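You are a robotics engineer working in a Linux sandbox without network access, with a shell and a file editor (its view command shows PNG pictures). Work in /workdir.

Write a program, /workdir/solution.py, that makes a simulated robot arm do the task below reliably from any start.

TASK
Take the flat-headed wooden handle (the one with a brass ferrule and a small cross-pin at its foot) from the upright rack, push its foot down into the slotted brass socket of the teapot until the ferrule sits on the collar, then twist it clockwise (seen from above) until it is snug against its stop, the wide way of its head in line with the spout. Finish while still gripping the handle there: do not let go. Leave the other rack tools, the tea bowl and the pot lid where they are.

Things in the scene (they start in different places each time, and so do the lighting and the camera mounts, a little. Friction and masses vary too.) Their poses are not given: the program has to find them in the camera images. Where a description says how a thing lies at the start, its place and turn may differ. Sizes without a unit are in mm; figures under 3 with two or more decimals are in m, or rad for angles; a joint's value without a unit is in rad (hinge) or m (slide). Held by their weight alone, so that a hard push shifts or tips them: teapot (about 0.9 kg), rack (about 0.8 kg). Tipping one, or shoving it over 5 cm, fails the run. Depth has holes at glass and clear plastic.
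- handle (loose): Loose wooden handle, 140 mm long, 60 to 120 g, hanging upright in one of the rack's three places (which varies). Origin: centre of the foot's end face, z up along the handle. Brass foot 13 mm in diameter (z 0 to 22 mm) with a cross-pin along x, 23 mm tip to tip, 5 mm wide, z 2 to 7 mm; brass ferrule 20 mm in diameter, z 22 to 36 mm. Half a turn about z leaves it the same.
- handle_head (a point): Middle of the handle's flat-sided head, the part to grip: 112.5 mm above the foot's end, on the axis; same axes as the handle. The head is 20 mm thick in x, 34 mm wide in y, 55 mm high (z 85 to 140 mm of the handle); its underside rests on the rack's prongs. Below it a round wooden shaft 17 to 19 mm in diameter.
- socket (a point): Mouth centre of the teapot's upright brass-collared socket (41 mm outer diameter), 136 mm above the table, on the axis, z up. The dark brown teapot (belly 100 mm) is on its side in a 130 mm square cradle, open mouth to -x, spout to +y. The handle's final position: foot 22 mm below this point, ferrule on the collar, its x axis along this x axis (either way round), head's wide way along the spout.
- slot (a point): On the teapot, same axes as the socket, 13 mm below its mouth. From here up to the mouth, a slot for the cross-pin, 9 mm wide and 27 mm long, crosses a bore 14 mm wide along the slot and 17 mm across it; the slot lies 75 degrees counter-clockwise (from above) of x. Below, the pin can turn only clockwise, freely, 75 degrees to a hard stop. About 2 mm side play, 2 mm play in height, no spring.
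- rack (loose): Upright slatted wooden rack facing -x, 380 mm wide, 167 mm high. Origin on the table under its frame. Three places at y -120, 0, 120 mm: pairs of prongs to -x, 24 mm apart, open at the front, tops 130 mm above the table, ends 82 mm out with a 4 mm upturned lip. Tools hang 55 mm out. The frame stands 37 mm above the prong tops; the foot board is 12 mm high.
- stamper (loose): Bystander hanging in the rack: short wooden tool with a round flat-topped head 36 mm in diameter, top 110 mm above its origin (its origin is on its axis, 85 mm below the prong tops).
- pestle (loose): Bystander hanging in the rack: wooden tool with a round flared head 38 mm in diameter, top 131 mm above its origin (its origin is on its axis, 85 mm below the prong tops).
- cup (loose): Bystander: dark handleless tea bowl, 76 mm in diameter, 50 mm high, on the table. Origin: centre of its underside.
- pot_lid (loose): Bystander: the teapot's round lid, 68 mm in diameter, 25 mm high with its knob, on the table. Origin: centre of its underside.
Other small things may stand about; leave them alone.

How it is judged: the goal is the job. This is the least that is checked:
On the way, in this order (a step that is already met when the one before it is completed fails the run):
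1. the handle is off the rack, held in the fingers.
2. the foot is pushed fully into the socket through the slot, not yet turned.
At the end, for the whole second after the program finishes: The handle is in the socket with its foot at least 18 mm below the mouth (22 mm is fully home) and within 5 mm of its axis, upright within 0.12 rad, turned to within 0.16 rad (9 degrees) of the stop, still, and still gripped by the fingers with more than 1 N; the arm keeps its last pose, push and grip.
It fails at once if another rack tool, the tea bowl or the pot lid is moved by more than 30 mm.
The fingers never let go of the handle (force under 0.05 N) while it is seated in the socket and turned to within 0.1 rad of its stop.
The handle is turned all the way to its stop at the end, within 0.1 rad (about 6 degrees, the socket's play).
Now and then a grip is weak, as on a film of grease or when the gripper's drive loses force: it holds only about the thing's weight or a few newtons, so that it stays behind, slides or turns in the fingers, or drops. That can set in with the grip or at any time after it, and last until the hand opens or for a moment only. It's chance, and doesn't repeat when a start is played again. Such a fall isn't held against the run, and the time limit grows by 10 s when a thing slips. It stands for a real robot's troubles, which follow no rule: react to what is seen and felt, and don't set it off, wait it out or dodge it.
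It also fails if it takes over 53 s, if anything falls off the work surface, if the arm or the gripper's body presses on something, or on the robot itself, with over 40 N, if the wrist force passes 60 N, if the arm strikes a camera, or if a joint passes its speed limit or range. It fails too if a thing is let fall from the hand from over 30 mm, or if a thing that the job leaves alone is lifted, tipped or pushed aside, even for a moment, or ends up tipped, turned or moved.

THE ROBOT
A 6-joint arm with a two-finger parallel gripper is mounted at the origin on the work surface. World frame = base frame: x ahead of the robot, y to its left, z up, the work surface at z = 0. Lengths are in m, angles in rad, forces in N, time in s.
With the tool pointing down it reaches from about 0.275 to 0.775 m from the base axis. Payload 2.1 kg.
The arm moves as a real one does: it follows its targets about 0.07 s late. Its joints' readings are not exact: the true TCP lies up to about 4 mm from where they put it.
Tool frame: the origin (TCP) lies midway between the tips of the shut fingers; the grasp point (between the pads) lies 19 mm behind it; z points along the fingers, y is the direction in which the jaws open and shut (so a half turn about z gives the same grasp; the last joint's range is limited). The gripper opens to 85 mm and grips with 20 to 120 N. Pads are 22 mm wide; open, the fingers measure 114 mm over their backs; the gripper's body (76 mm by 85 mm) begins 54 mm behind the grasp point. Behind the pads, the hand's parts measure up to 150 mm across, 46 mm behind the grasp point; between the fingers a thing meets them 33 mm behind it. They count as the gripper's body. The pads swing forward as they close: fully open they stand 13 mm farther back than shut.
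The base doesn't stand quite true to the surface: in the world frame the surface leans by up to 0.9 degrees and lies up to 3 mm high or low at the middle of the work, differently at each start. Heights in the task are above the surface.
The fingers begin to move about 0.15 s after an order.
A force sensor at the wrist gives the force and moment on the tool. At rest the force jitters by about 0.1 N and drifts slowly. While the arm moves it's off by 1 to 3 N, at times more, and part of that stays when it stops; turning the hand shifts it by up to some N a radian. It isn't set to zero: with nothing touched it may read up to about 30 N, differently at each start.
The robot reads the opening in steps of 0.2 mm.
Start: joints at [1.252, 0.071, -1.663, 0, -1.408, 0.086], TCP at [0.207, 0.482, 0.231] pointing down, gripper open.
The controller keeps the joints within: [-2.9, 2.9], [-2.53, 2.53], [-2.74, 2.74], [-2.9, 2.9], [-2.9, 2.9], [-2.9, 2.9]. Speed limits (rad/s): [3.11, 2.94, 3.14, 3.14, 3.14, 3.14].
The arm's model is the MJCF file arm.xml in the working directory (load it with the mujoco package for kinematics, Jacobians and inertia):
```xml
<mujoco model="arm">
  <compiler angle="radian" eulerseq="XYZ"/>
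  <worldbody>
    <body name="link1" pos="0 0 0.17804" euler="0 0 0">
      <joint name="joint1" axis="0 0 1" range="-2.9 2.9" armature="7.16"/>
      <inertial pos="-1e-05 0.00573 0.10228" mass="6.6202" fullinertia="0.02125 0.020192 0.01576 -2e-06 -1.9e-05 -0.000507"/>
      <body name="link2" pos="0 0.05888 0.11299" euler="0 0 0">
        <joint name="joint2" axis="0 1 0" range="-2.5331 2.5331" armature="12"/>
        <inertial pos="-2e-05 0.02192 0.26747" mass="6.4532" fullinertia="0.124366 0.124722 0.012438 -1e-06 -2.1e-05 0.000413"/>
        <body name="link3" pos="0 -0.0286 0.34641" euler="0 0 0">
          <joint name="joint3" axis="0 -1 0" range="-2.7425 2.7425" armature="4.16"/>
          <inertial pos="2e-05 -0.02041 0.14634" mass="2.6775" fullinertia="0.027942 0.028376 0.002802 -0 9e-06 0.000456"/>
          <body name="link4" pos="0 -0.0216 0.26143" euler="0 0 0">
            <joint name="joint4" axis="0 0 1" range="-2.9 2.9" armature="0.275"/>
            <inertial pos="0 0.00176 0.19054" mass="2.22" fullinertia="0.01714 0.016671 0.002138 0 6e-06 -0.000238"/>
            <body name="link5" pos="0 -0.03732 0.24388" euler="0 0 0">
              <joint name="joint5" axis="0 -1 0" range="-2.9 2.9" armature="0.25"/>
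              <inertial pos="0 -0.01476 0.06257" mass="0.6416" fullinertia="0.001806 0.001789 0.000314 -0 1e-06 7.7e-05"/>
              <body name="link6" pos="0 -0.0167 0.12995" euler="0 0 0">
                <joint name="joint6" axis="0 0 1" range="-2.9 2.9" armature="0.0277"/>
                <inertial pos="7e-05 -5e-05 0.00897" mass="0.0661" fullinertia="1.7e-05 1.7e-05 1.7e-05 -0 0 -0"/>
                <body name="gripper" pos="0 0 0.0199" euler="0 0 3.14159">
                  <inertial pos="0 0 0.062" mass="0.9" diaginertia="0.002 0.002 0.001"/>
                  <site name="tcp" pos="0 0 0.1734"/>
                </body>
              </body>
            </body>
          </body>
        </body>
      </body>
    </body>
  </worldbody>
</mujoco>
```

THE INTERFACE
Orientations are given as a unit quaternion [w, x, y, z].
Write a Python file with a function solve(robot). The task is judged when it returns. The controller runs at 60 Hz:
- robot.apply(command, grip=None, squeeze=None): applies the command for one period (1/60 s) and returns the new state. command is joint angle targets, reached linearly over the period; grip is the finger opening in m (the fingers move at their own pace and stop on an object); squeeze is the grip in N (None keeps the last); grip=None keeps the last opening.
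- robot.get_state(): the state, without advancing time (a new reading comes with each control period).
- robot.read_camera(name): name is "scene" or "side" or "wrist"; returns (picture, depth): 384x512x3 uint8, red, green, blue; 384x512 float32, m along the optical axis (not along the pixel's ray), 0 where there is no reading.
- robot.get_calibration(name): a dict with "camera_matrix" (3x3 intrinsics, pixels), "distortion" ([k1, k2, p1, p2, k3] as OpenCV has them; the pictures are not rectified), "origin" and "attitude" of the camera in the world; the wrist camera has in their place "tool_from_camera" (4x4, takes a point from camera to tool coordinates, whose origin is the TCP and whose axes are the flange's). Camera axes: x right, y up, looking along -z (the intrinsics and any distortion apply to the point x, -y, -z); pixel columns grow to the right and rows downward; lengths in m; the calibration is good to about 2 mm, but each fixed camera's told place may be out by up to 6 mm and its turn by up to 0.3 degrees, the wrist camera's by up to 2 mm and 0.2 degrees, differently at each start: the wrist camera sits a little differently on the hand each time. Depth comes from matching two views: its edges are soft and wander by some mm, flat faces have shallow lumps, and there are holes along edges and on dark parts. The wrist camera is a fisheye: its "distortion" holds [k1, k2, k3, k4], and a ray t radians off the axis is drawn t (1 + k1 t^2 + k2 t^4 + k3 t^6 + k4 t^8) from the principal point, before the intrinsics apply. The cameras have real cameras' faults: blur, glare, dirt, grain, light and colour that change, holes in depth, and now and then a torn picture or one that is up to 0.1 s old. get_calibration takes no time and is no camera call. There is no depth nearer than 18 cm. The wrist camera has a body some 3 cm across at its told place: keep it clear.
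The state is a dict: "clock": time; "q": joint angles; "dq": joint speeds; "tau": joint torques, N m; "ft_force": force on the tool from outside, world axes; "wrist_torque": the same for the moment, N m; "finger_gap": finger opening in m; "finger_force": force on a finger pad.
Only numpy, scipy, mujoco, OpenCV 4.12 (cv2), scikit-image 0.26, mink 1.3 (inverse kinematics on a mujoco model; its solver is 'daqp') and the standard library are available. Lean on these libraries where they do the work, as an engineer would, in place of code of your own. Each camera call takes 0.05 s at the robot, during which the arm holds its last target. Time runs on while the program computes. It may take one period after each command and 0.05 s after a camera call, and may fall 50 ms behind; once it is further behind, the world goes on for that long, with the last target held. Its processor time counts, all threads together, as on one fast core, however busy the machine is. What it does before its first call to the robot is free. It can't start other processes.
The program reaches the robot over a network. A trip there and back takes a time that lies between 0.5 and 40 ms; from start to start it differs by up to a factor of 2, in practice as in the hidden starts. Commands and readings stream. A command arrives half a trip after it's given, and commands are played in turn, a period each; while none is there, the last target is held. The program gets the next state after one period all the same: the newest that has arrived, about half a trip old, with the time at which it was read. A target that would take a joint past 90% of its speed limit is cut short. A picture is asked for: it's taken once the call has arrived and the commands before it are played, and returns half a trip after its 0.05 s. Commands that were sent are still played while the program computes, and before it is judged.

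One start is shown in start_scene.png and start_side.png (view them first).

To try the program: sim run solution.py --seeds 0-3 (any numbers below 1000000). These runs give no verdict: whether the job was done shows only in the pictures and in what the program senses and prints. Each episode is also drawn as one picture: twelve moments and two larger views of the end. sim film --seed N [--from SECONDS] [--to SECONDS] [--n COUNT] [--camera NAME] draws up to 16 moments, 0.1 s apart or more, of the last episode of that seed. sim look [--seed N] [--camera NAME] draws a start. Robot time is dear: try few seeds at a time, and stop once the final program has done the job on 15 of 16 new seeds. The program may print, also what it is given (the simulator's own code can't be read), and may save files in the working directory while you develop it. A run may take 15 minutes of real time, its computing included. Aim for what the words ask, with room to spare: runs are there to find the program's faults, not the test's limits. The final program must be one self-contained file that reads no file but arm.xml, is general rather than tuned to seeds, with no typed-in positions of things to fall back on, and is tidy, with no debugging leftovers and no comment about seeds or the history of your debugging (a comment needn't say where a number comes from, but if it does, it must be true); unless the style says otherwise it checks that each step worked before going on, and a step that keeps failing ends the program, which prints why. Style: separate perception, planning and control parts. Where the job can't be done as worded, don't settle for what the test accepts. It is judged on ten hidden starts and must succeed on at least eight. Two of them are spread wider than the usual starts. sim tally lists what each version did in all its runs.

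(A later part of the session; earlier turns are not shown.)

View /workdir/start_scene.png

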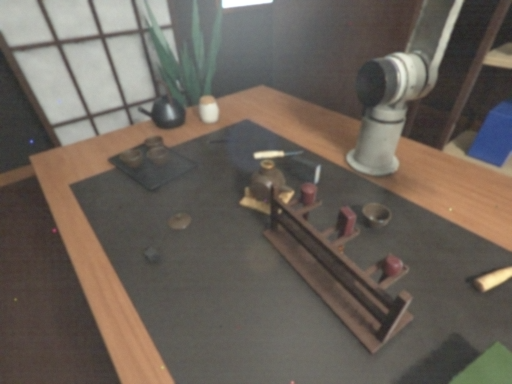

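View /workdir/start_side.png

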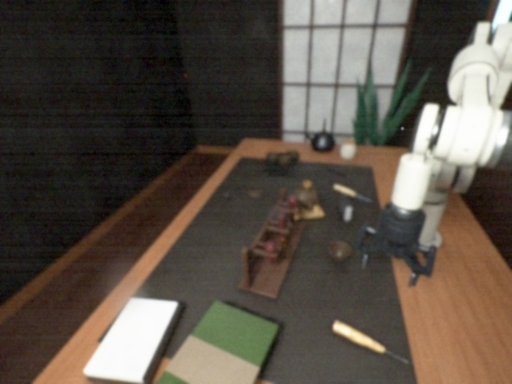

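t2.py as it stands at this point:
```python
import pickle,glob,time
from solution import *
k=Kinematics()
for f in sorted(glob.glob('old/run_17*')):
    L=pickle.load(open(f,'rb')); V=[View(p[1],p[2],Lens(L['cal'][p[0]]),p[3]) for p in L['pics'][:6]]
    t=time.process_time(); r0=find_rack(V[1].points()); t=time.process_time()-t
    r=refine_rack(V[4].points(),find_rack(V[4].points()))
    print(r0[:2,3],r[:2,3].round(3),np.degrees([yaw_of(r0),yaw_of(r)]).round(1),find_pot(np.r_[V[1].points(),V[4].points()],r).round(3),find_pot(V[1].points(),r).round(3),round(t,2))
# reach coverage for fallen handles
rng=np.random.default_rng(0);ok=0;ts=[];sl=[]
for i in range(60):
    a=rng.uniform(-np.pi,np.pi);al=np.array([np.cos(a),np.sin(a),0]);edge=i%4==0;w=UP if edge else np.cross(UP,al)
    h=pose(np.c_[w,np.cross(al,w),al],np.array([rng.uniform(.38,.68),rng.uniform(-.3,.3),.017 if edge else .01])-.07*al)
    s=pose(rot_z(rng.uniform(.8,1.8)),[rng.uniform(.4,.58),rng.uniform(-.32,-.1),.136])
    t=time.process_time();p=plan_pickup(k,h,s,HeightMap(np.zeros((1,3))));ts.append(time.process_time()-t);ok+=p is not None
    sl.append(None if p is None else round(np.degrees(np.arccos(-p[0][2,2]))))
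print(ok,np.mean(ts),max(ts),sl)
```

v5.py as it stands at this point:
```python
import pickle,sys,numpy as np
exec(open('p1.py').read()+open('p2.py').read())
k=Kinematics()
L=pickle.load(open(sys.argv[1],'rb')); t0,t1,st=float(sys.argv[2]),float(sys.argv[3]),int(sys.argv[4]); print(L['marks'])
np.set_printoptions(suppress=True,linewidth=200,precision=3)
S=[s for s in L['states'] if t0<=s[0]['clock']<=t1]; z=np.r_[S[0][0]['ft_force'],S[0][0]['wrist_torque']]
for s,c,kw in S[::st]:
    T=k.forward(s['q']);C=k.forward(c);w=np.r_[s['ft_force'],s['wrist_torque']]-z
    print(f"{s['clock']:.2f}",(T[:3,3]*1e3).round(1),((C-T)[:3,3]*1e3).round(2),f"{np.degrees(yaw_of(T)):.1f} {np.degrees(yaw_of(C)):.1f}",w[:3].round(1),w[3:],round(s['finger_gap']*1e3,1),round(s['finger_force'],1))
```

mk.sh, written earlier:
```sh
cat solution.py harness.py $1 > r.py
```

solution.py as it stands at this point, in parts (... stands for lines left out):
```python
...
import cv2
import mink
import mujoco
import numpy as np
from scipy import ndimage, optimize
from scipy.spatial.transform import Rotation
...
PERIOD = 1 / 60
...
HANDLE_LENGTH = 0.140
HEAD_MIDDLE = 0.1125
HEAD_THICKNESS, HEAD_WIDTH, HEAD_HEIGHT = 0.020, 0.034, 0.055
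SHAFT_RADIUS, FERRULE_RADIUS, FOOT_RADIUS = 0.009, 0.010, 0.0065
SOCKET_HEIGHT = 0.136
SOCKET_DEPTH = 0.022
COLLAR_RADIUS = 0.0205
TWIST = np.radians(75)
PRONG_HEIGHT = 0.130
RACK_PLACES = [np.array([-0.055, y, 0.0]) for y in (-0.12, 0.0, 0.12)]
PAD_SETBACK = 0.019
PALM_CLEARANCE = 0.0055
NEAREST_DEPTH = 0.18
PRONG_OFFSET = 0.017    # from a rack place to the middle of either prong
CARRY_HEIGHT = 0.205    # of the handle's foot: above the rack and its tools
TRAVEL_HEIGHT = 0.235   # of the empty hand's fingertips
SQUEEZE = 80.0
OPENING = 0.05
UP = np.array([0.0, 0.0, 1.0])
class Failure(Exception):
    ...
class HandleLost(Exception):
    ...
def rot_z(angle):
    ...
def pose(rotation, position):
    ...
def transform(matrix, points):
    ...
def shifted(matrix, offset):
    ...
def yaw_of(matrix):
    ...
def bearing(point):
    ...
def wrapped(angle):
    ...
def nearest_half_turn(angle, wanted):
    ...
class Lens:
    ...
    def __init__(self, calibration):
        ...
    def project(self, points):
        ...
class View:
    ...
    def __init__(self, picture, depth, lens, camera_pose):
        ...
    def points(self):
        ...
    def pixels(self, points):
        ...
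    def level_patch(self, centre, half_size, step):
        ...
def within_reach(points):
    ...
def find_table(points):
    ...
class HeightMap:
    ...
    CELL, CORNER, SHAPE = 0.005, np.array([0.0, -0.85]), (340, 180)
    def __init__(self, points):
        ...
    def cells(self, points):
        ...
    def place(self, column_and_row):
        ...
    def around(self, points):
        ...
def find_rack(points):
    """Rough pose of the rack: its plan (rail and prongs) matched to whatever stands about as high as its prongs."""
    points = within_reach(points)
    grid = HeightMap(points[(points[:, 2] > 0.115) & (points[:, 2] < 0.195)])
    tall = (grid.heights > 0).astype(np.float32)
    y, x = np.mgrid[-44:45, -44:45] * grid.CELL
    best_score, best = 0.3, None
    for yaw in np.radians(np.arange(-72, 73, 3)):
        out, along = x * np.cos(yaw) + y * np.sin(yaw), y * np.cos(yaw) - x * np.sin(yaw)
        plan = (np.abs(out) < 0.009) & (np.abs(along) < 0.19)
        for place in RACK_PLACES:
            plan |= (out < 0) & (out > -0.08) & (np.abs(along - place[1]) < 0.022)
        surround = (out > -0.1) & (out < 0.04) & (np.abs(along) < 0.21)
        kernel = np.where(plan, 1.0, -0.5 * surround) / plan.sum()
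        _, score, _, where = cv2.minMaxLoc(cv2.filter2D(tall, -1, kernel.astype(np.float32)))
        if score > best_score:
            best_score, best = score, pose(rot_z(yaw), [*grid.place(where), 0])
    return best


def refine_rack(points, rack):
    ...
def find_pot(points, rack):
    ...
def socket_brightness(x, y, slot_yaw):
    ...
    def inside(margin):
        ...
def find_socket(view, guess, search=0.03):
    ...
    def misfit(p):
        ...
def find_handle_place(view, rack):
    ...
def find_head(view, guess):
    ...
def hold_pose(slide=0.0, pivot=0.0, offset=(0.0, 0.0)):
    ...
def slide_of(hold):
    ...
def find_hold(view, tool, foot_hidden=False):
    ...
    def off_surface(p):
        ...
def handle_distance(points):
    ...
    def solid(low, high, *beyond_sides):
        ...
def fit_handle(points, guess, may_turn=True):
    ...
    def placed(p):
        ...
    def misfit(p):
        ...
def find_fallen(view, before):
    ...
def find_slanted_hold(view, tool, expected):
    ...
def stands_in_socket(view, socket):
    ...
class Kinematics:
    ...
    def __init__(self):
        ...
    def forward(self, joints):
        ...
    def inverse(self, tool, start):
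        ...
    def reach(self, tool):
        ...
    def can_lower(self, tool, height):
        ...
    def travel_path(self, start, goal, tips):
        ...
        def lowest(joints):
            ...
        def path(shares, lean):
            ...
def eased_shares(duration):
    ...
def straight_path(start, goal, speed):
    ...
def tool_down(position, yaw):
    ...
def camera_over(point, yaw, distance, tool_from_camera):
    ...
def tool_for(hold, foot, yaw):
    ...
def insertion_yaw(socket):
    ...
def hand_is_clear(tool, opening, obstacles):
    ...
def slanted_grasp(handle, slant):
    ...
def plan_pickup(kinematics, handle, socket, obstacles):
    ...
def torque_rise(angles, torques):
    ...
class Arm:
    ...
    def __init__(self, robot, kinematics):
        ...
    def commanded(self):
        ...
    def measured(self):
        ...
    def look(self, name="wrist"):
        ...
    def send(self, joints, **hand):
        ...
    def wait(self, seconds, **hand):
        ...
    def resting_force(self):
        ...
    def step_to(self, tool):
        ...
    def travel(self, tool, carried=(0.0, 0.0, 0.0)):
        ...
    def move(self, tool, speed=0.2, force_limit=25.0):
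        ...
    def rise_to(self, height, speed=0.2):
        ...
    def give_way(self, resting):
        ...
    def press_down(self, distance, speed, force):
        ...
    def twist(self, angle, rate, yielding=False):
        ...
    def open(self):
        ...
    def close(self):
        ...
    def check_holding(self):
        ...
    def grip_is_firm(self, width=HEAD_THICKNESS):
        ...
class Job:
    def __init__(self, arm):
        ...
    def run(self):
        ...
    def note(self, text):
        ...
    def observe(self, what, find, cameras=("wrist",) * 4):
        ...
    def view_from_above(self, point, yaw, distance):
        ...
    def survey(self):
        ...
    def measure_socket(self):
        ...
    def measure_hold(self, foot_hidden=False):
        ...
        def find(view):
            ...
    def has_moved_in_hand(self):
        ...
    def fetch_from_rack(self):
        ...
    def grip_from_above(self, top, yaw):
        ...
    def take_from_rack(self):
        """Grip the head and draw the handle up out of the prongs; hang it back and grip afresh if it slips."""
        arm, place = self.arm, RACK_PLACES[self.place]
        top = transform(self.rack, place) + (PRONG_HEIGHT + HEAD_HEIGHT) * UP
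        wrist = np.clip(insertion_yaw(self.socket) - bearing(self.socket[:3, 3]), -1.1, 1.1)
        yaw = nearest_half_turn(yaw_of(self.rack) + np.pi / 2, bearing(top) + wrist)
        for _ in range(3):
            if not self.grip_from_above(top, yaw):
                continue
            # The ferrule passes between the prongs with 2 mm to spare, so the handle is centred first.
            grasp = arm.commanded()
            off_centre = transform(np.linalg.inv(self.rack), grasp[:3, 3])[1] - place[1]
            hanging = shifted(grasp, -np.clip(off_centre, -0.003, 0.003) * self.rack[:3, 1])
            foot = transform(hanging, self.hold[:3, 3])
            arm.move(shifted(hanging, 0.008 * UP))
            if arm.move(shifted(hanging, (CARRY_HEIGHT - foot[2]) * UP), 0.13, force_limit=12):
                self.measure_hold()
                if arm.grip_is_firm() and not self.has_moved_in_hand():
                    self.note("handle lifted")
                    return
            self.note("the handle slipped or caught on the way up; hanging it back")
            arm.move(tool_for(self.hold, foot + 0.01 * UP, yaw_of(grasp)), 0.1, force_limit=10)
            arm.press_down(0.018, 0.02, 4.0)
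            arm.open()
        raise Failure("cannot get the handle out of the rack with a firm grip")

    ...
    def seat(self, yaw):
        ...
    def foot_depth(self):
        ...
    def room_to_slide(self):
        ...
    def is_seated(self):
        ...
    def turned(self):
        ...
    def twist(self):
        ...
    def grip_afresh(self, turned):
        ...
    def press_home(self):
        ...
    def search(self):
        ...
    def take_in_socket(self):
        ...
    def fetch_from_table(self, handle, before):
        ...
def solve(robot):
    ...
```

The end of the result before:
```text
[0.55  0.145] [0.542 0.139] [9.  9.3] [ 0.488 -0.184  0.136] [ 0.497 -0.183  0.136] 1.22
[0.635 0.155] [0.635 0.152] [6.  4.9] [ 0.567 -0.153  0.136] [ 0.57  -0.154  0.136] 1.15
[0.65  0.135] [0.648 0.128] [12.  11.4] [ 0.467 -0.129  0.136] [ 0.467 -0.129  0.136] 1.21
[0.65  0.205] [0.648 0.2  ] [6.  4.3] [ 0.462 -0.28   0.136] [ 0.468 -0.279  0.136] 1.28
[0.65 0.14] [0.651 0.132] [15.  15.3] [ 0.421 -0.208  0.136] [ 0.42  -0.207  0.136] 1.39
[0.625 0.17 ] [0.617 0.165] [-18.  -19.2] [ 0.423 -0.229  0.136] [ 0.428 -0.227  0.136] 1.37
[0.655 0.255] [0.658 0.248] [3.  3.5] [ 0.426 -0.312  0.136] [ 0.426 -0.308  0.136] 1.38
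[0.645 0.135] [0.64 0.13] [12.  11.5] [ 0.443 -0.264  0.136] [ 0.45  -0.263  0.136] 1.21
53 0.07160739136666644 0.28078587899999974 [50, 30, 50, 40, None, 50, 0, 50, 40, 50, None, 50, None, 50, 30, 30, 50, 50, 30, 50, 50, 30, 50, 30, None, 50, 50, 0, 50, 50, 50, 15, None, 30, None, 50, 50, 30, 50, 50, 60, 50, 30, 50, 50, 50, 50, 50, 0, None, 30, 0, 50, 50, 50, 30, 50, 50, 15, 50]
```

```bash
cd /workdir; python - <<'E'
s=open('solution.py').read()
s=s.replace('''    tall = (grid.heights > 0).astype(np.float32)
    y, x''','''    tall = (grid.heights > 0).astype(np.float32)
    if not tall.any():
        return None
    left, low, width, height = cv2.boundingRect(tall.astype(np.uint8))
    tall = tall[low:low + height, left:left + width]
    y, x''').replace('''        _, score, _, where = cv2.minMaxLoc(cv2.filter2D(tall, -1, kernel.astype(np.float32)))
''','''        scores = cv2.filter2D(tall, -1, kernel.astype(np.float32), borderType=cv2.BORDER_CONSTANT)
        _, score, _, (column, row) = cv2.minMaxLoc(scores)
''').replace("[*grid.place(where), 0])\n    return best","[*grid.place((left + column, low + row)), 0])\n    return best")
open('solution.py','w').write(s)
E
python t2.py | head -3; sh mk.sh; sim run r.py --seeds 10-13 | grep -v drawn
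cat > inj.py <<'E'
_I={}
def inject(rec,c,k):
    t=_LOG['states'][-1][0]['clock'] if _LOG['states'] else 0
    m=[x[1] for x in _LOG['marks'] if x[0]=='handle lifted']
    if m and 'done' not in _I:
        s=JOB.arm.measured()[:3,3]
        if np.linalg.norm(s[:2]-JOB.socket[:2,3])<DROP_AT and 't' not in _I: _I['t']=t
        if 't' in _I:
            if t-_I['t']<.3: return dict(grip=.03)
            _I['done']=1; return dict(grip=0.)
    return k
DROP_AT=.22
E
sh mk.sh inj.py; sim run r.py --seeds 6-9
```

```text
[0.55  0.145] [0.542 0.139] [9.  9.3] [ 0.488 -0.184  0.136] [ 0.497 -0.183  0.136] 1.13
[0.635 0.155] [0.635 0.152] [6.  4.9] [ 0.567 -0.153  0.136] [ 0.57  -0.154  0.136] 0.77
[0.65  0.135] [0.648 0.128] [12.  11.4] [ 0.467 -0.129  0.136] [ 0.467 -0.129  0.136] 0.9
seed 10: ran (21.14 s, 1.32 s of it while the program computed)
  peaks (forces smoothed over 0.04 s; joint_speed as a share of its limit): {'wrist_N': 10.76, 'joint_speed': 0.75}
  printed:
         . find_socket [ 439.9 -272.9  134.6] yaw 58.5
         . find_socket [ 441.2 -272.7  134.5] yaw 58.2
      5.2 s  handle in rack place 1, socket at [ 0.441 -0.273  0.134]
         . find_head [590.  118.8 156.1] yaw -171.6
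         . find_hold slide 0.0 pivot -0.1 foot [-0.5 -1.2]
     10.4 s  handle lifted
         . find_hold slide 1.0 pivot 0.1 foot [-0.7 -1.3]
         . find_hold slide 0.0 pivot 0.4 foot [-1.1 -1.3]
     15.4 s  handle seated
         . depth 22.2
     19.5 s  done: snug against the stop after 76 degrees
         . depth 22.2
    data/run_18039.40.pkl
seed 11: ran (21.39 s, 1.45 s of it while the program computed)
  peaks (forces smoothed over 0.04 s; joint_speed as a share of its limit): {'wrist_N': 13.18, 'joint_speed': 0.75}
  printed:
         . find_socket [ 345.9 -254.2  133.4] yaw 52.8
         . find_socket [ 345.8 -253.3  133.5] yaw 52.9
      5.5 s  handle in rack place 0, socket at [ 0.346 -0.253  0.133]
         . find_head [529.2  17.9 156.4] yaw 177.9
         . find_hold slide 1.0 pivot -0.0 foot [0.  0.1]
     10.9 s  handle lifted
         . find_hold slide 1.0 pivot -0.2 foot [0.4 0.2]
         . find_hold slide 1.0 pivot -0.2 foot [0.2 0.3]
     15.9 s  handle seated
         . depth 22.3
     20.0 s  done: snug against the stop after 76 degrees
         . depth 22.3
    data/run_18045.23.pkl
seed 12: ran (21.0 s, 1.08 s of it while the program computed)
  peaks (forces smoothed over 0.04 s; joint_speed as a share of its limit): {'wrist_N': 12.06, 'joint_speed': 0.75}
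  printed:
         . find_socket [ 419.3 -202.8  134.8] yaw 60.6
         . find_socket [ 419.7 -203.8  134.9] yaw 59.9
      5.1 s  handle in rack place 1, socket at [ 0.42  -0.204  0.135]
         . find_head [491.   81.  156.2] yaw -179.9
         . find_hold slide 1.0 pivot -0.0 foot [ 0.1 -0.2]
     10.5 s  handle lifted
         . find_hold slide 1.0 pivot -0.3 foot [ 0.4 -0.3]
         . find_hold slide 1.0 pivot -0.1 foot [ 0.3 -0.3]
     15.4 s  handle seated
         . depth 22.4
     19.6 s  done: snug against the stop after 77 degrees
         . depth 22.3
    data/run_18042.04.pkl
seed 13: ran (29.04 s, 1.62 s of it while the program computed)
  peaks (forces smoothed over 0.04 s; joint_speed as a share of its limit): {'wrist_N': 10.95, 'joint_speed': 0.75}
  printed:
         . find_socket [ 507.3 -171.8  132.8] yaw 64.0
         . find_socket [ 506.8 -172.4  132.9] yaw 63.2
      5.6 s  handle in rack place 2, socket at [ 0.507 -0.172  0.133]
         . find_head [628.2 326.2 156.5] yaw 155.4
         . find_hold slide 1.0 pivot -0.3 foot [0.4 0.5]
     10.6 s  the handle slipped or caught on the way up; hanging it back
         . find_head [629.2 326.7 157.1] yaw 154.0
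         . find_hold slide 1.0 pivot -0.0 foot [0.  0.4]
     18.7 s  handle lifted
         . find_hold slide 0.0 pivot 0.2 foot [-0.4  0.4]
         . find_hold slide 1.0 pivot -0.0 foot [-0.1  0.3]
     23.6 s  handle seated
         . depth 21.9
     27.6 s  done: snug against the stop after 76 degrees
         . depth 21.9
    data/run_18084.02.pkl
4 run
seed 6: ran (16.62 s, 1.32 s of it while the program computed)
  peaks (forces smoothed over 0.04 s; joint_speed as a share of its limit): {'wrist_N': 3.07, 'joint_speed': 0.75}
  printed:
         . find_socket [ 485.2 -188.5  135.6] yaw 68.6
         . find_socket [ 485.1 -188.5  135.7] yaw 69.1
      5.1 s  handle in rack place 2, socket at [ 0.485 -0.188  0.136]
         . find_head [468.  250.  157.5] yaw -161.8
         . find_hold slide 1.0 pivot 0.3 foot [-0.8 -0.3]
     10.2 s  handle lifted
         . find_hold None
     11.6 s  the handle is out of the fingers
         . find_fallen [[-0.545, -0.014, -0.838, 0.685], [-0.838, -0.003, 0.545, -0.419], [-0.011, 1.0, -0.01, 0.01]]
     13.4 s  picking the handle off the table
         . find_fallen [[-0.536, -0.012, -0.844, 0.685], [-0.844, 0.002, 0.536, -0.416], [-0.004, 1.0, -0.011, 0.01]]
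         . plan_pickup None
     15.2 s  giving up: the handle lies where the hand cannot take it
    data/run_18147.81.pkl
seed 7: ran (16.45 s, 1.43 s of it while the program computed)
  peaks (forces smoothed over 0.04 s; joint_speed as a share of its limit): {'wrist_N': 2.73, 'joint_speed': 0.75}
  printed:
         . find_socket [ 418.5 -215.   133.6] yaw 62.4
         . find_socket [ 419.1 -215.2  133.8] yaw 62.1
      5.2 s  handle in rack place 1, socket at [ 0.419 -0.215  0.134]
         . find_head [601.2 117.1 156.5] yaw -169.4
         . find_hold slide 1.0 pivot 0.0 foot [-0.1 -0.7]
     10.5 s  handle lifted
     11.9 s  the handle is out of the fingers
         . find_fallen [[0.755, 0.002, 0.655, 0.525], [0.655, -0.009, -0.755, -0.119], [0.005, 1.0, -0.008, 0.009]]
     13.6 s  picking the handle off the table
         . find_fallen [[0.754, -0.006, 0.657, 0.525], [0.657, -0.016, -0.754, -0.118], [0.015, 1.0, -0.008, 0.009]]
         . plan_pickup None
     14.9 s  giving up: the handle lies where the hand cannot take it
    data/run_18144.42.pkl
seed 8: ran (49.66 s, 2.48 s of it while the program computed)
  peaks (forces smoothed over 0.04 s; joint_speed as a share of its limit): {'wrist_N': 12.44, 'joint_speed': 0.75}
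  printed:
         . find_socket [ 418.1 -236.9  133.5] yaw 87.9
         . find_socket [ 418.3 -236.7  133.5] yaw 87.7
      4.9 s  handle in rack place 1, socket at [ 0.418 -0.237  0.133]
         . find_head [563.9 182.9 156.7] yaw 156.6
         . find_hold slide -1.0 pivot -0.5 foot [ 0.3 -0.6]
     10.0 s  handle lifted
         . find_hold None
     11.3 s  the handle is out of the fingers
         . find_fallen [[-0.254, 0.011, 0.967, 0.184], [0.967, -0.035, 0.254, -0.387], [0.037, 0.999, -0.002, 0.008]]
     13.2 s  picking the handle off the table
         . find_fallen [[-0.239, 0.007, 0.971, 0.188], [0.971, 0.003, 0.239, -0.384], [-0.002, 1.0, -0.007, 0.008]]
         . plan_pickup tool z [-0.49 -0.12 -0.86] at [ 0.288 -0.359  0.009] yaw 3.10
         . find_slanted_hold [88.8 -2.4 64.3] yaw 90.0
         . find_slanted_hold [90.4 -2.1 69.3] yaw 90.0
         . find_socket [ 418.9 -237.4  133.5] yaw 87.9
         . find_slanted_hold [91.5 -2.6 67.8] yaw 90.0
     25.8 s  the foot did not go in
         . depth 9.6
         . find_socket [ 419.  -237.3  133.7] yaw 87.9
         . find_slanted_hold [91.9 -2.7 70.5] yaw 90.0
     30.2 s  the foot did not go in
         . depth 11.5
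         . find_socket [ 419.  -237.3  133.5] yaw 88.6
         . find_slanted_hold [92.5 -2.6 71. ] yaw 90.0
     34.5 s  the foot did not go in
         . depth 12.1
         . find_socket [ 419.  -237.4  133.7] yaw 88.1
         . find_slanted_hold [94.  -1.8 69.6] yaw 90.0
     38.9 s  the foot did not go in
         . depth 13.0
         . find_socket [ 419.  -237.2  133.6] yaw 87.4
         . find_slanted_hold None
         . find_slanted_hold [92.1 -2.5 68.8] yaw 90.0
     43.3 s  the foot did not go in
         . depth 10.7
         . find_socket [ 419.  -237.1  133.5] yaw 88.0
         . find_slanted_hold [90.8 -2.4 69.5] yaw 90.0
     47.5 s  the foot did not go in
         . depth 9.8
     48.2 s  giving up: the foot will not go into the socket
         . depth -29.4
    data/run_18235.90.pkl
seed 9: ran (37.35 s, 1.32 s of it while the program computed)
  peaks (forces smoothed over 0.04 s; joint_speed as a share of its limit): {'wrist_N': 12.06, 'joint_speed': 0.75}
  printed:
         . find_socket [ 424.5 -321.8  134.1] yaw 87.4
         . find_socket [ 424.6 -321.7  134.2] yaw 87.7
      4.8 s  handle in rack place 0, socket at [ 0.425 -0.322  0.134]
         . find_head [611.5 126.5 156.3] yaw 174.1
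         . find_hold slide -1.0 pivot 0.3 foot [-0.6  0.3]
      9.8 s  handle lifted
         . find_hold None
         . find_hold None
     11.3 s  the handle is out of the fingers
         . find_fallen [[0.615, -0.007, -0.788, 0.33], [-0.788, -0.001, -0.615, -0.306], [0.004, 1.0, -0.006, 0.009]]
     13.2 s  picking the handle off the table
         . find_fallen [[0.609, 0.007, -0.793, 0.33], [-0.793, -0.013, -0.609, -0.305], [-0.015, 1.0, -0.003, 0.009]]
         . plan_pickup tool z [ 0.6   0.47 -0.64] at [ 0.253 -0.365  0.012] yaw -0.04
         . find_slanted_hold [63.2 -0.3 79.2] yaw 90.0
         . find_slanted_hold [63.  -0.3 78.7] yaw 90.0
         . find_socket [ 424.9 -320.4  134. ] yaw 88.7
         . find_slanted_hold [63.1 -0.2 78.9] yaw 90.0
     26.6 s  handle seated
         . depth 22.8
         . find_head [ 424.9 -321.5  224.5] yaw -89.6
     35.9 s  done: snug against the stop after 78 degrees
         . depth 22.1
    data/run_18200.28.pkl
seed 6 drawn, picture: /workdir/pics/film_27_6.png
seed 7 drawn, picture: /workdir/pics/film_27_7.png
seed 8 drawn, picture: /workdir/pics/film_27_8.png
seed 9 drawn, picture: /workdir/pics/film_27_9.png
4 run
```

```bash
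cd /workdir; python v5.py data/run_18084.02.pkl 8.3 14 8; cat > v8.py <<'E'
import pickle,sys,cv2,numpy as np
ims=[]
for a in sys.argv[1:]:
    f,i=a.split(':');L=pickle.load(open(f,'rb'))
    for j in i.split(','): ims.append(L['pics'][int(j)][1][...,::-1])
while len(ims)%3: ims.append(ims[0]*0)
cv2.imwrite('a.png',np.vstack([np.hstack(ims[i:i+3]) for i in range(0,len(ims),3)]))
E
python v8.py data/run_18147.81.pkl:-3,-1 data/run_18144.42.pkl:-3 data/run_18235.90.pkl:-4,-3 data/run_18200.28.pkl:-5; python v5.py data/run_18235.90.pkl 24 26 4
```

View /workdir/a.png

View /workdir/pics/film_27_9.png

```text
[('handle in rack place 2, socket at [ 0.507 -0.172  0.133]', 5.525), ('the handle slipped or caught on the way up; hanging it back', 10.5417), ('handle lifted', 18.65), ('handle seated', 23.5917), ('done: snug against the stop after 76 degrees', 27.6417)]
8.31 [630.2 326.6 173.8] [ -0.55  -0.36 -13.53] 65.4 65.4 [0. 0. 0.] [0. 0. 0.] 49.9 0.0
8.44 [629.1 326.  149.2] [ 0.38  0.31 -6.46] 65.4 65.4 [ 0.7  0.1 -0.7] [-0.013  0.006  0.006] 49.9 0.0
8.57 [628.9 325.9 139. ] [0.53 0.42 0.56] 65.4 65.4 [-0.1 -0.1 -1. ] [-0.015  0.015  0.007] 49.9 0.0
8.71 [629.2 326.  138.9] [0.29 0.26 0.59] 65.4 65.4 [-0.4 -0.6  0. ] [0.001 0.002 0.006] 49.9 0.0
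8.84 [629.3 326.2 139.2] [0.13 0.1  0.27] 65.4 65.4 [ 0.  -0.3 -0.2] [-0.011  0.005  0.008] 46.5 0.0
8.97 [629.4 326.2 139.4] [0.07 0.04 0.11] 65.4 65.4 [-0.1 -0.4 -0.4] [-0.008  0.004  0.009] 26.7 0.0
9.11 [629.5 326.3 139.6] [-0.06 -0.01 -0.12] 65.4 65.4 [-0.4 -0.5 -1.2] [-0.011  0.011  0.007] 19.2 79.3
9.24 [629.6 326.3 139.8] [0.12 0.31 2.53] 65.4 65.4 [-0.2 -0.3 -1.7] [0.005 0.002 0.003] 19.2 79.0
9.38 [630.5 326.9 146.5] [-0.35  0.48  1.03] 65.4 65.4 [-0.2 -0.3 -0.5] [ 0.009 -0.013  0.002] 19.8 24.3
9.51 [630.8 327.1 148.8] [-0.6   0.26  1.31] 65.4 65.4 [-0.1 -0.5 -1.3] [-0.    -0.007  0.008] 19.8 23.8
9.64 [629.8 326.8 154.2] [0.47 0.59 7.45] 65.4 65.4 [-0.4 -0.3 -1.6] [-0.006  0.007  0.013] 19.8 23.8
9.78 [630.2 327.1 172.8] [ 0.35  0.27 11.24] 65.4 65.4 [ 0.2 -0.1 -1. ] [0.002 0.004 0.001] 19.8 23.8
9.91 [630.6 327.4 200.8] [ 0.19  0.02 13.12] 65.4 65.4 [-0.1 -0.4 -1.8] [ 0.005 -0.003  0.007] 19.8 23.8
10.04 [631.  327.6 233.3] [ 0.09 -0.2  12.56] 65.4 65.4 [-0.6 -0.3 -0.6] [0.005 0.008 0.004] 19.8 23.8
10.18 [631.4 327.9 264.7] [-0.06 -0.42  8.8 ] 65.4 65.4 [ 0.6  0.  -1. ] [0.005 0.007 0.009] 19.8 23.8
10.31 [631.7 328.1 288.5] [-0.23 -0.61  3.52] 65.4 65.4 [-0.9 -0.7 -0. ] [-0.001  0.006  0.012] 19.8 23.8
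10.44 [631.8 328.1 300. ] [-0.21 -0.62 -0.23] 65.4 65.4 [ 0.  -0.3 -0.2] [0.003 0.01  0.004] 19.8 23.8
10.78 [631.4 327.8 300.8] [ 0.13 -0.27 -0.27] 65.4 65.4 [ 0.1 -0.4 -1.3] [0.007 0.    0.007] 19.8 23.8
10.91 [631.4 327.5 300.4] [ 0.15 -0.06 -1.58] 65.4 65.4 [ 0.3 -0.3 -0.5] [-0.008  0.004  0.013] 19.8 23.8
11.04 [631.6 327.6 295.1] [-0.09 -0.12 -3.05] 65.4 65.4 [-0.2  0.2 -0.9] [-0.006  0.004  0.005] 19.8 23.8
11.18 [631.4 327.5 284.5] [-0.11 -0.07 -5.86] 65.4 65.4 [ 0.6 -0.7 -0.5] [-0.007  0.003  0.007] 19.8 23.8
11.31 [631.1 327.4 268.1] [-0.11  0.06 -8.74] 65.4 65.4 [ 0.2  0.2 -0.1] [-0.001  0.002  0.011] 19.8 23.8
11.44 [630.8 327.1 246.2] [ -0.08   0.23 -10.31] 65.4 65.4 [ 0.5  0.1 -0.2] [0.005 0.006 0.006] 19.8 23.8
11.57 [630.4 326.9 222.1] [ -0.01   0.4  -11.  ] 65.4 65.4 [-0.  -0.2 -0.5] [-0.003  0.006  0.006] 19.8 23.8
11.71 [630.2 326.8 198.4] [ -0.04   0.53 -10.39] 65.3 65.4 [-0.4 -0.6 -1.5] [-0.002  0.     0.005] 19.8 23.8
11.84 [629.9 326.6 177.1] [ 0.    0.68 -7.79] 65.3 65.4 [-0.1 -0.1 -1.4] [-0.005  0.015  0.012] 19.8 23.8
11.97 [629.8 326.6 161.3] [-0.04  0.59 -4.48] 65.3 65.4 [ 0.  -0.8 -2. ] [-0.007 -0.002  0.005] 19.8 23.8
12.11 [629.6 326.9 152.4] [ 0.03  0.3  -1.62] 65.4 65.4 [-0.  -0.4 -1.3] [-0.     0.003  0.012] 19.8 23.8
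12.24 [629.7 327.2 149.7] [-0.05  0.06 -0.23] 65.4 65.4 [-0.2 -0.2 -0.9] [-0.001  0.002  0.004] 19.8 23.8
12.38 [629.7 327.3 149.7] [-0.09 -0.05 -0.51] 65.4 65.4 [-0.5 -0.2 -0.8] [-0.004  0.005  0.   ] 19.8 23.8
12.51 [629.9 327.4 148.4] [-0.29 -0.16 -1.86] 65.4 65.4 [ 0.1 -0.4 -0.7] [-0.002 -0.002  0.014] 19.8 23.8
12.64 [629.6 327.3 145.1] [-0.03 -0.04 -1.3 ] 65.4 65.4 [ 0.1 -0.5 -1.2] [0.003 0.    0.013] 19.8 23.8
12.78 [629.6 327.2 142.3] [-0.   -0.01 -1.11] 65.4 65.4 [ 0.  -0.2 -1. ] [-0.005  0.003  0.005] 19.8 23.8
12.91 [629.5 327.2 139.6] [-0.01 -0.02 -1.13] 65.4 65.4 [ 0.  -0.5 -0.8] [-0.011  0.005  0.007] 19.8 23.8
13.04 [629.6 327.4 137.4] [-0.13 -0.15 -1.57] 65.4 65.4 [-0.9 -0.2  2.2] [0.041 0.136 0.013] 19.8 23.8
13.18 [629.6 327.3 134.6] [-0.12 -0.13 -1.44] 65.4 65.4 [-0.2 -0.5  2. ] [0.017 0.033 0.003] 19.8 23.8
13.31 [629.5 327.3 131.8] [-0.05 -0.06 -0.3 ] 65.4 65.4 [ 0.9 -0.4  2. ] [-0.024 -0.083  0.011] 19.8 23.8
13.44 [629.4 327.2 131.2] [0.1  0.   0.32] 65.4 65.4 [-0.1 -0.5 -0.2] [-0.005  0.001  0.007] 23.2 0.0
13.57 [629.4 327.2 131.2] [0.1  0.   0.31] 65.4 65.4 [ 0.1 -0.3 -0.2] [0.002 0.007 0.003] 43.0 0.0
13.71 [629.4 327.2 131.2] [0.11 0.01 1.77] 65.4 65.4 [-0.2 -0.4 -0.3] [-0.004  0.003  0.009] 49.9 0.0
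13.84 [628.2 326.5 136.8] [ 1.45  0.73 12.63] 65.4 65.4 [ 0.3 -0.8 -1.6] [-0.011  0.009  0.009] 49.9 0.0
13.97 [629.  327.  164.4] [ 0.93  0.25 16.58] 65.4 65.4 [-0.2 -0.9 -0.1] [0.001 0.001 0.005] 49.9 0.0
[('handle in rack place 1, socket at [ 0.418 -0.237  0.133]', 4.8417), ('handle lifted', 9.9333), ('the handle is out of the fingers', 11.1333), ('picking the handle off the table', 13.0917), ('the foot did not go in', 25.8417), ('the foot did not go in', 30.1833), ('the foot did not go in', 34.525), ('the foot did not go in', 38.9333), ('the foot did not go in', 43.3417), ('the foot did not go in', 47.5417), ('giving up: the foot will not go into the socket', 48.2083)]
24.01 [ 418.4 -250.6  275.4] [-0.1   0.43 -4.96] -92.6 -92.8 [0. 0. 0.] [0. 0. 0.] 31.7 79.3
24.07 [ 418.3 -250.2  271.4] [-0.15  0.45 -5.74] -92.6 -92.8 [ 0.2  0.2 -0.4] [-0.002  0.002 -0.004] 31.7 79.3
24.14 [ 418.1 -249.7  266. ] [-0.09  0.32 -5.05] -92.7 -92.8 [-0.1  0.5 -0.4] [-0.028  0.002  0.001] 31.7 79.3
24.21 [ 417.8 -249.2  260.8] [ 0.05  0.1  -3.29] -92.8 -92.8 [-0.1  0.8 -1. ] [-0.049  0.004  0.008] 31.7 79.3
24.27 [ 417.7 -248.8  256.9] [ 0.14 -0.12 -1.22] -92.9 -92.8 [ 0.4  0.5 -1. ] [-0.07   0.009  0.001] 31.7 79.3
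24.34 [ 417.7 -248.7  255.2] [ 0.18 -0.22  0.22] -93.0 -92.8 [ 0.2  0.6 -0.8] [-0.065  0.004  0.006] 31.7 79.3
24.41 [ 417.7 -248.7  255. ] [ 0.14 -0.18  0.4 ] -92.9 -92.8 [ 0.2  0.4 -0.6] [-0.037  0.003 -0.001] 31.7 79.3
24.48 [ 417.7 -248.7  255. ] [ 0.11 -0.18  0.41] -92.9 -92.8 [ 0.4  0.7 -0.5] [-0.027  0.001  0.001] 31.7 79.3
24.54 [ 417.7 -248.8  255. ] [ 0.11 -0.17  0.41] -92.9 -92.8 [ 0.   0.6 -0.6] [-0.034  0.005 -0.005] 31.7 79.3
24.61 [ 417.7 -248.8  255. ] [ 0.1  -0.17  0.16] -92.9 -92.8 [ 0.4  0.8 -0.7] [-0.037  0.006 -0.003] 31.7 79.3
24.68 [ 417.8 -248.9  254.8] [ 0.02 -0.06 -0.67] -92.9 -92.8 [ 0.4  0.5 -0.6] [-0.029 -0.001 -0.008] 31.7 79.3
24.74 [ 418.  -249.1  254.5] [-0.15  0.15 -1.32] -92.8 -92.8 [ 0.3  0.6 -0.8] [-0.031 -0.    -0.003] 31.7 79.3
24.81 [ 418.  -249.1  253.7] [-0.18  0.19 -1.59] -92.7 -92.8 [ 0.   0.7 -0.4] [-0.019 -0.003  0.003] 31.7 79.3
24.88 [ 417.9 -249.1  252.6] [-0.14  0.15 -1.46] -92.7 -92.8 [ 0.5  0.5 -0.1] [-0.031  0.006  0.002] 31.7 79.3
24.94 [ 417.9 -249.   251.4] [-0.08  0.09 -1.24] -92.8 -92.8 [ 0.2  0.6 -0.4] [-0.036  0.004  0.003] 31.7 79.3
25.01 [ 417.8 -249.   250.2] [-0.03  0.06 -1.06] -92.8 -92.8 [ 0.3  0.6 -0.4] [-0.033  0.002  0.008] 31.7 79.3
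25.07 [ 417.8 -249.   249.1] [-0.02  0.05 -0.95] -92.8 -92.8 [ 0.3  0.9 -0.7] [-0.03   0.    -0.007] 31.7 79.3
25.14 [ 417.8 -249.   248.1] [-0.01  0.06 -0.91] -92.8 -92.8 [ 0.4  0.7 -1. ] [-0.03  -0.003 -0.005] 31.7 79.3
25.21 [ 417.8 -249.   247. ] [-0.    0.06 -0.89] -92.8 -92.8 [ 0.   0.8 -0.4] [-0.03   0.003 -0.003] 31.7 79.3
25.27 [ 417.8 -249.   246. ] [ 0.    0.04 -0.88] -92.8 -92.8 [ 0.9  0.8 -0.3] [-0.032 -0.004 -0.001] 31.7 79.3
25.34 [ 417.8 -249.   245. ] [-0.01  0.02 -0.89] -92.8 -92.8 [ 0.5  0.7 -0.7] [-0.035  0.004  0.003] 31.7 79.3
25.41 [ 417.8 -249.   244. ] [-0.01  0.01 -0.86] -92.8 -92.8 [ 0.1  0.6 -0.5] [-0.029  0.002  0.006] 31.7 79.3
25.48 [ 417.7 -249.   243. ] [-0.01 -0.01 -0.86] -92.8 -92.8 [ 0.4  1.  -0.8] [-0.036 -0.001 -0.004] 31.7 79.3
25.54 [ 417.7 -249.   242. ] [-0.01 -0.   -0.86] -92.8 -92.8 [ 0.4  0.6 -0.8] [-0.028 -0.003  0.001] 31.7 79.3
25.61 [ 417.7 -249.   241. ] [-0.01 -0.01 -0.84] -92.8 -92.8 [ 0.2  0.6 -0.6] [-0.041  0.004 -0.003] 31.7 79.3
25.68 [ 417.7 -249.   240. ] [-0.01 -0.01 -0.84] -92.8 -92.8 [ 0.3  0.2 -0.2] [ 0.005 -0.002 -0.007] 31.7 79.3
25.74 [ 417.6 -248.9  239.7] [ 0.07 -0.13 -0.85] -92.8 -92.8 [ 0.7  0.2 11.8] [ 1.889 -0.16  -0.106] 31.7 79.9
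25.81 [ 417.6 -248.9  239.7] [ 0.09 -0.13 -0.85] -92.7 -92.8 [ 0.5  0.1 11.9] [ 1.867 -0.116 -0.076] 31.7 79.9
25.88 [ 417.6 -248.9  239.7] [ 0.1  -0.13 -0.8 ] -92.7 -92.8 [ 0.9 -0.  11.6] [ 1.868 -0.107 -0.053] 31.7 79.9
25.94 [ 417.6 -248.9  239.7] [ 0.11 -0.13  0.21] -92.7 -92.8 [ 0.9  0.2 11.1] [ 1.786 -0.155 -0.096] 31.7 79.9
```

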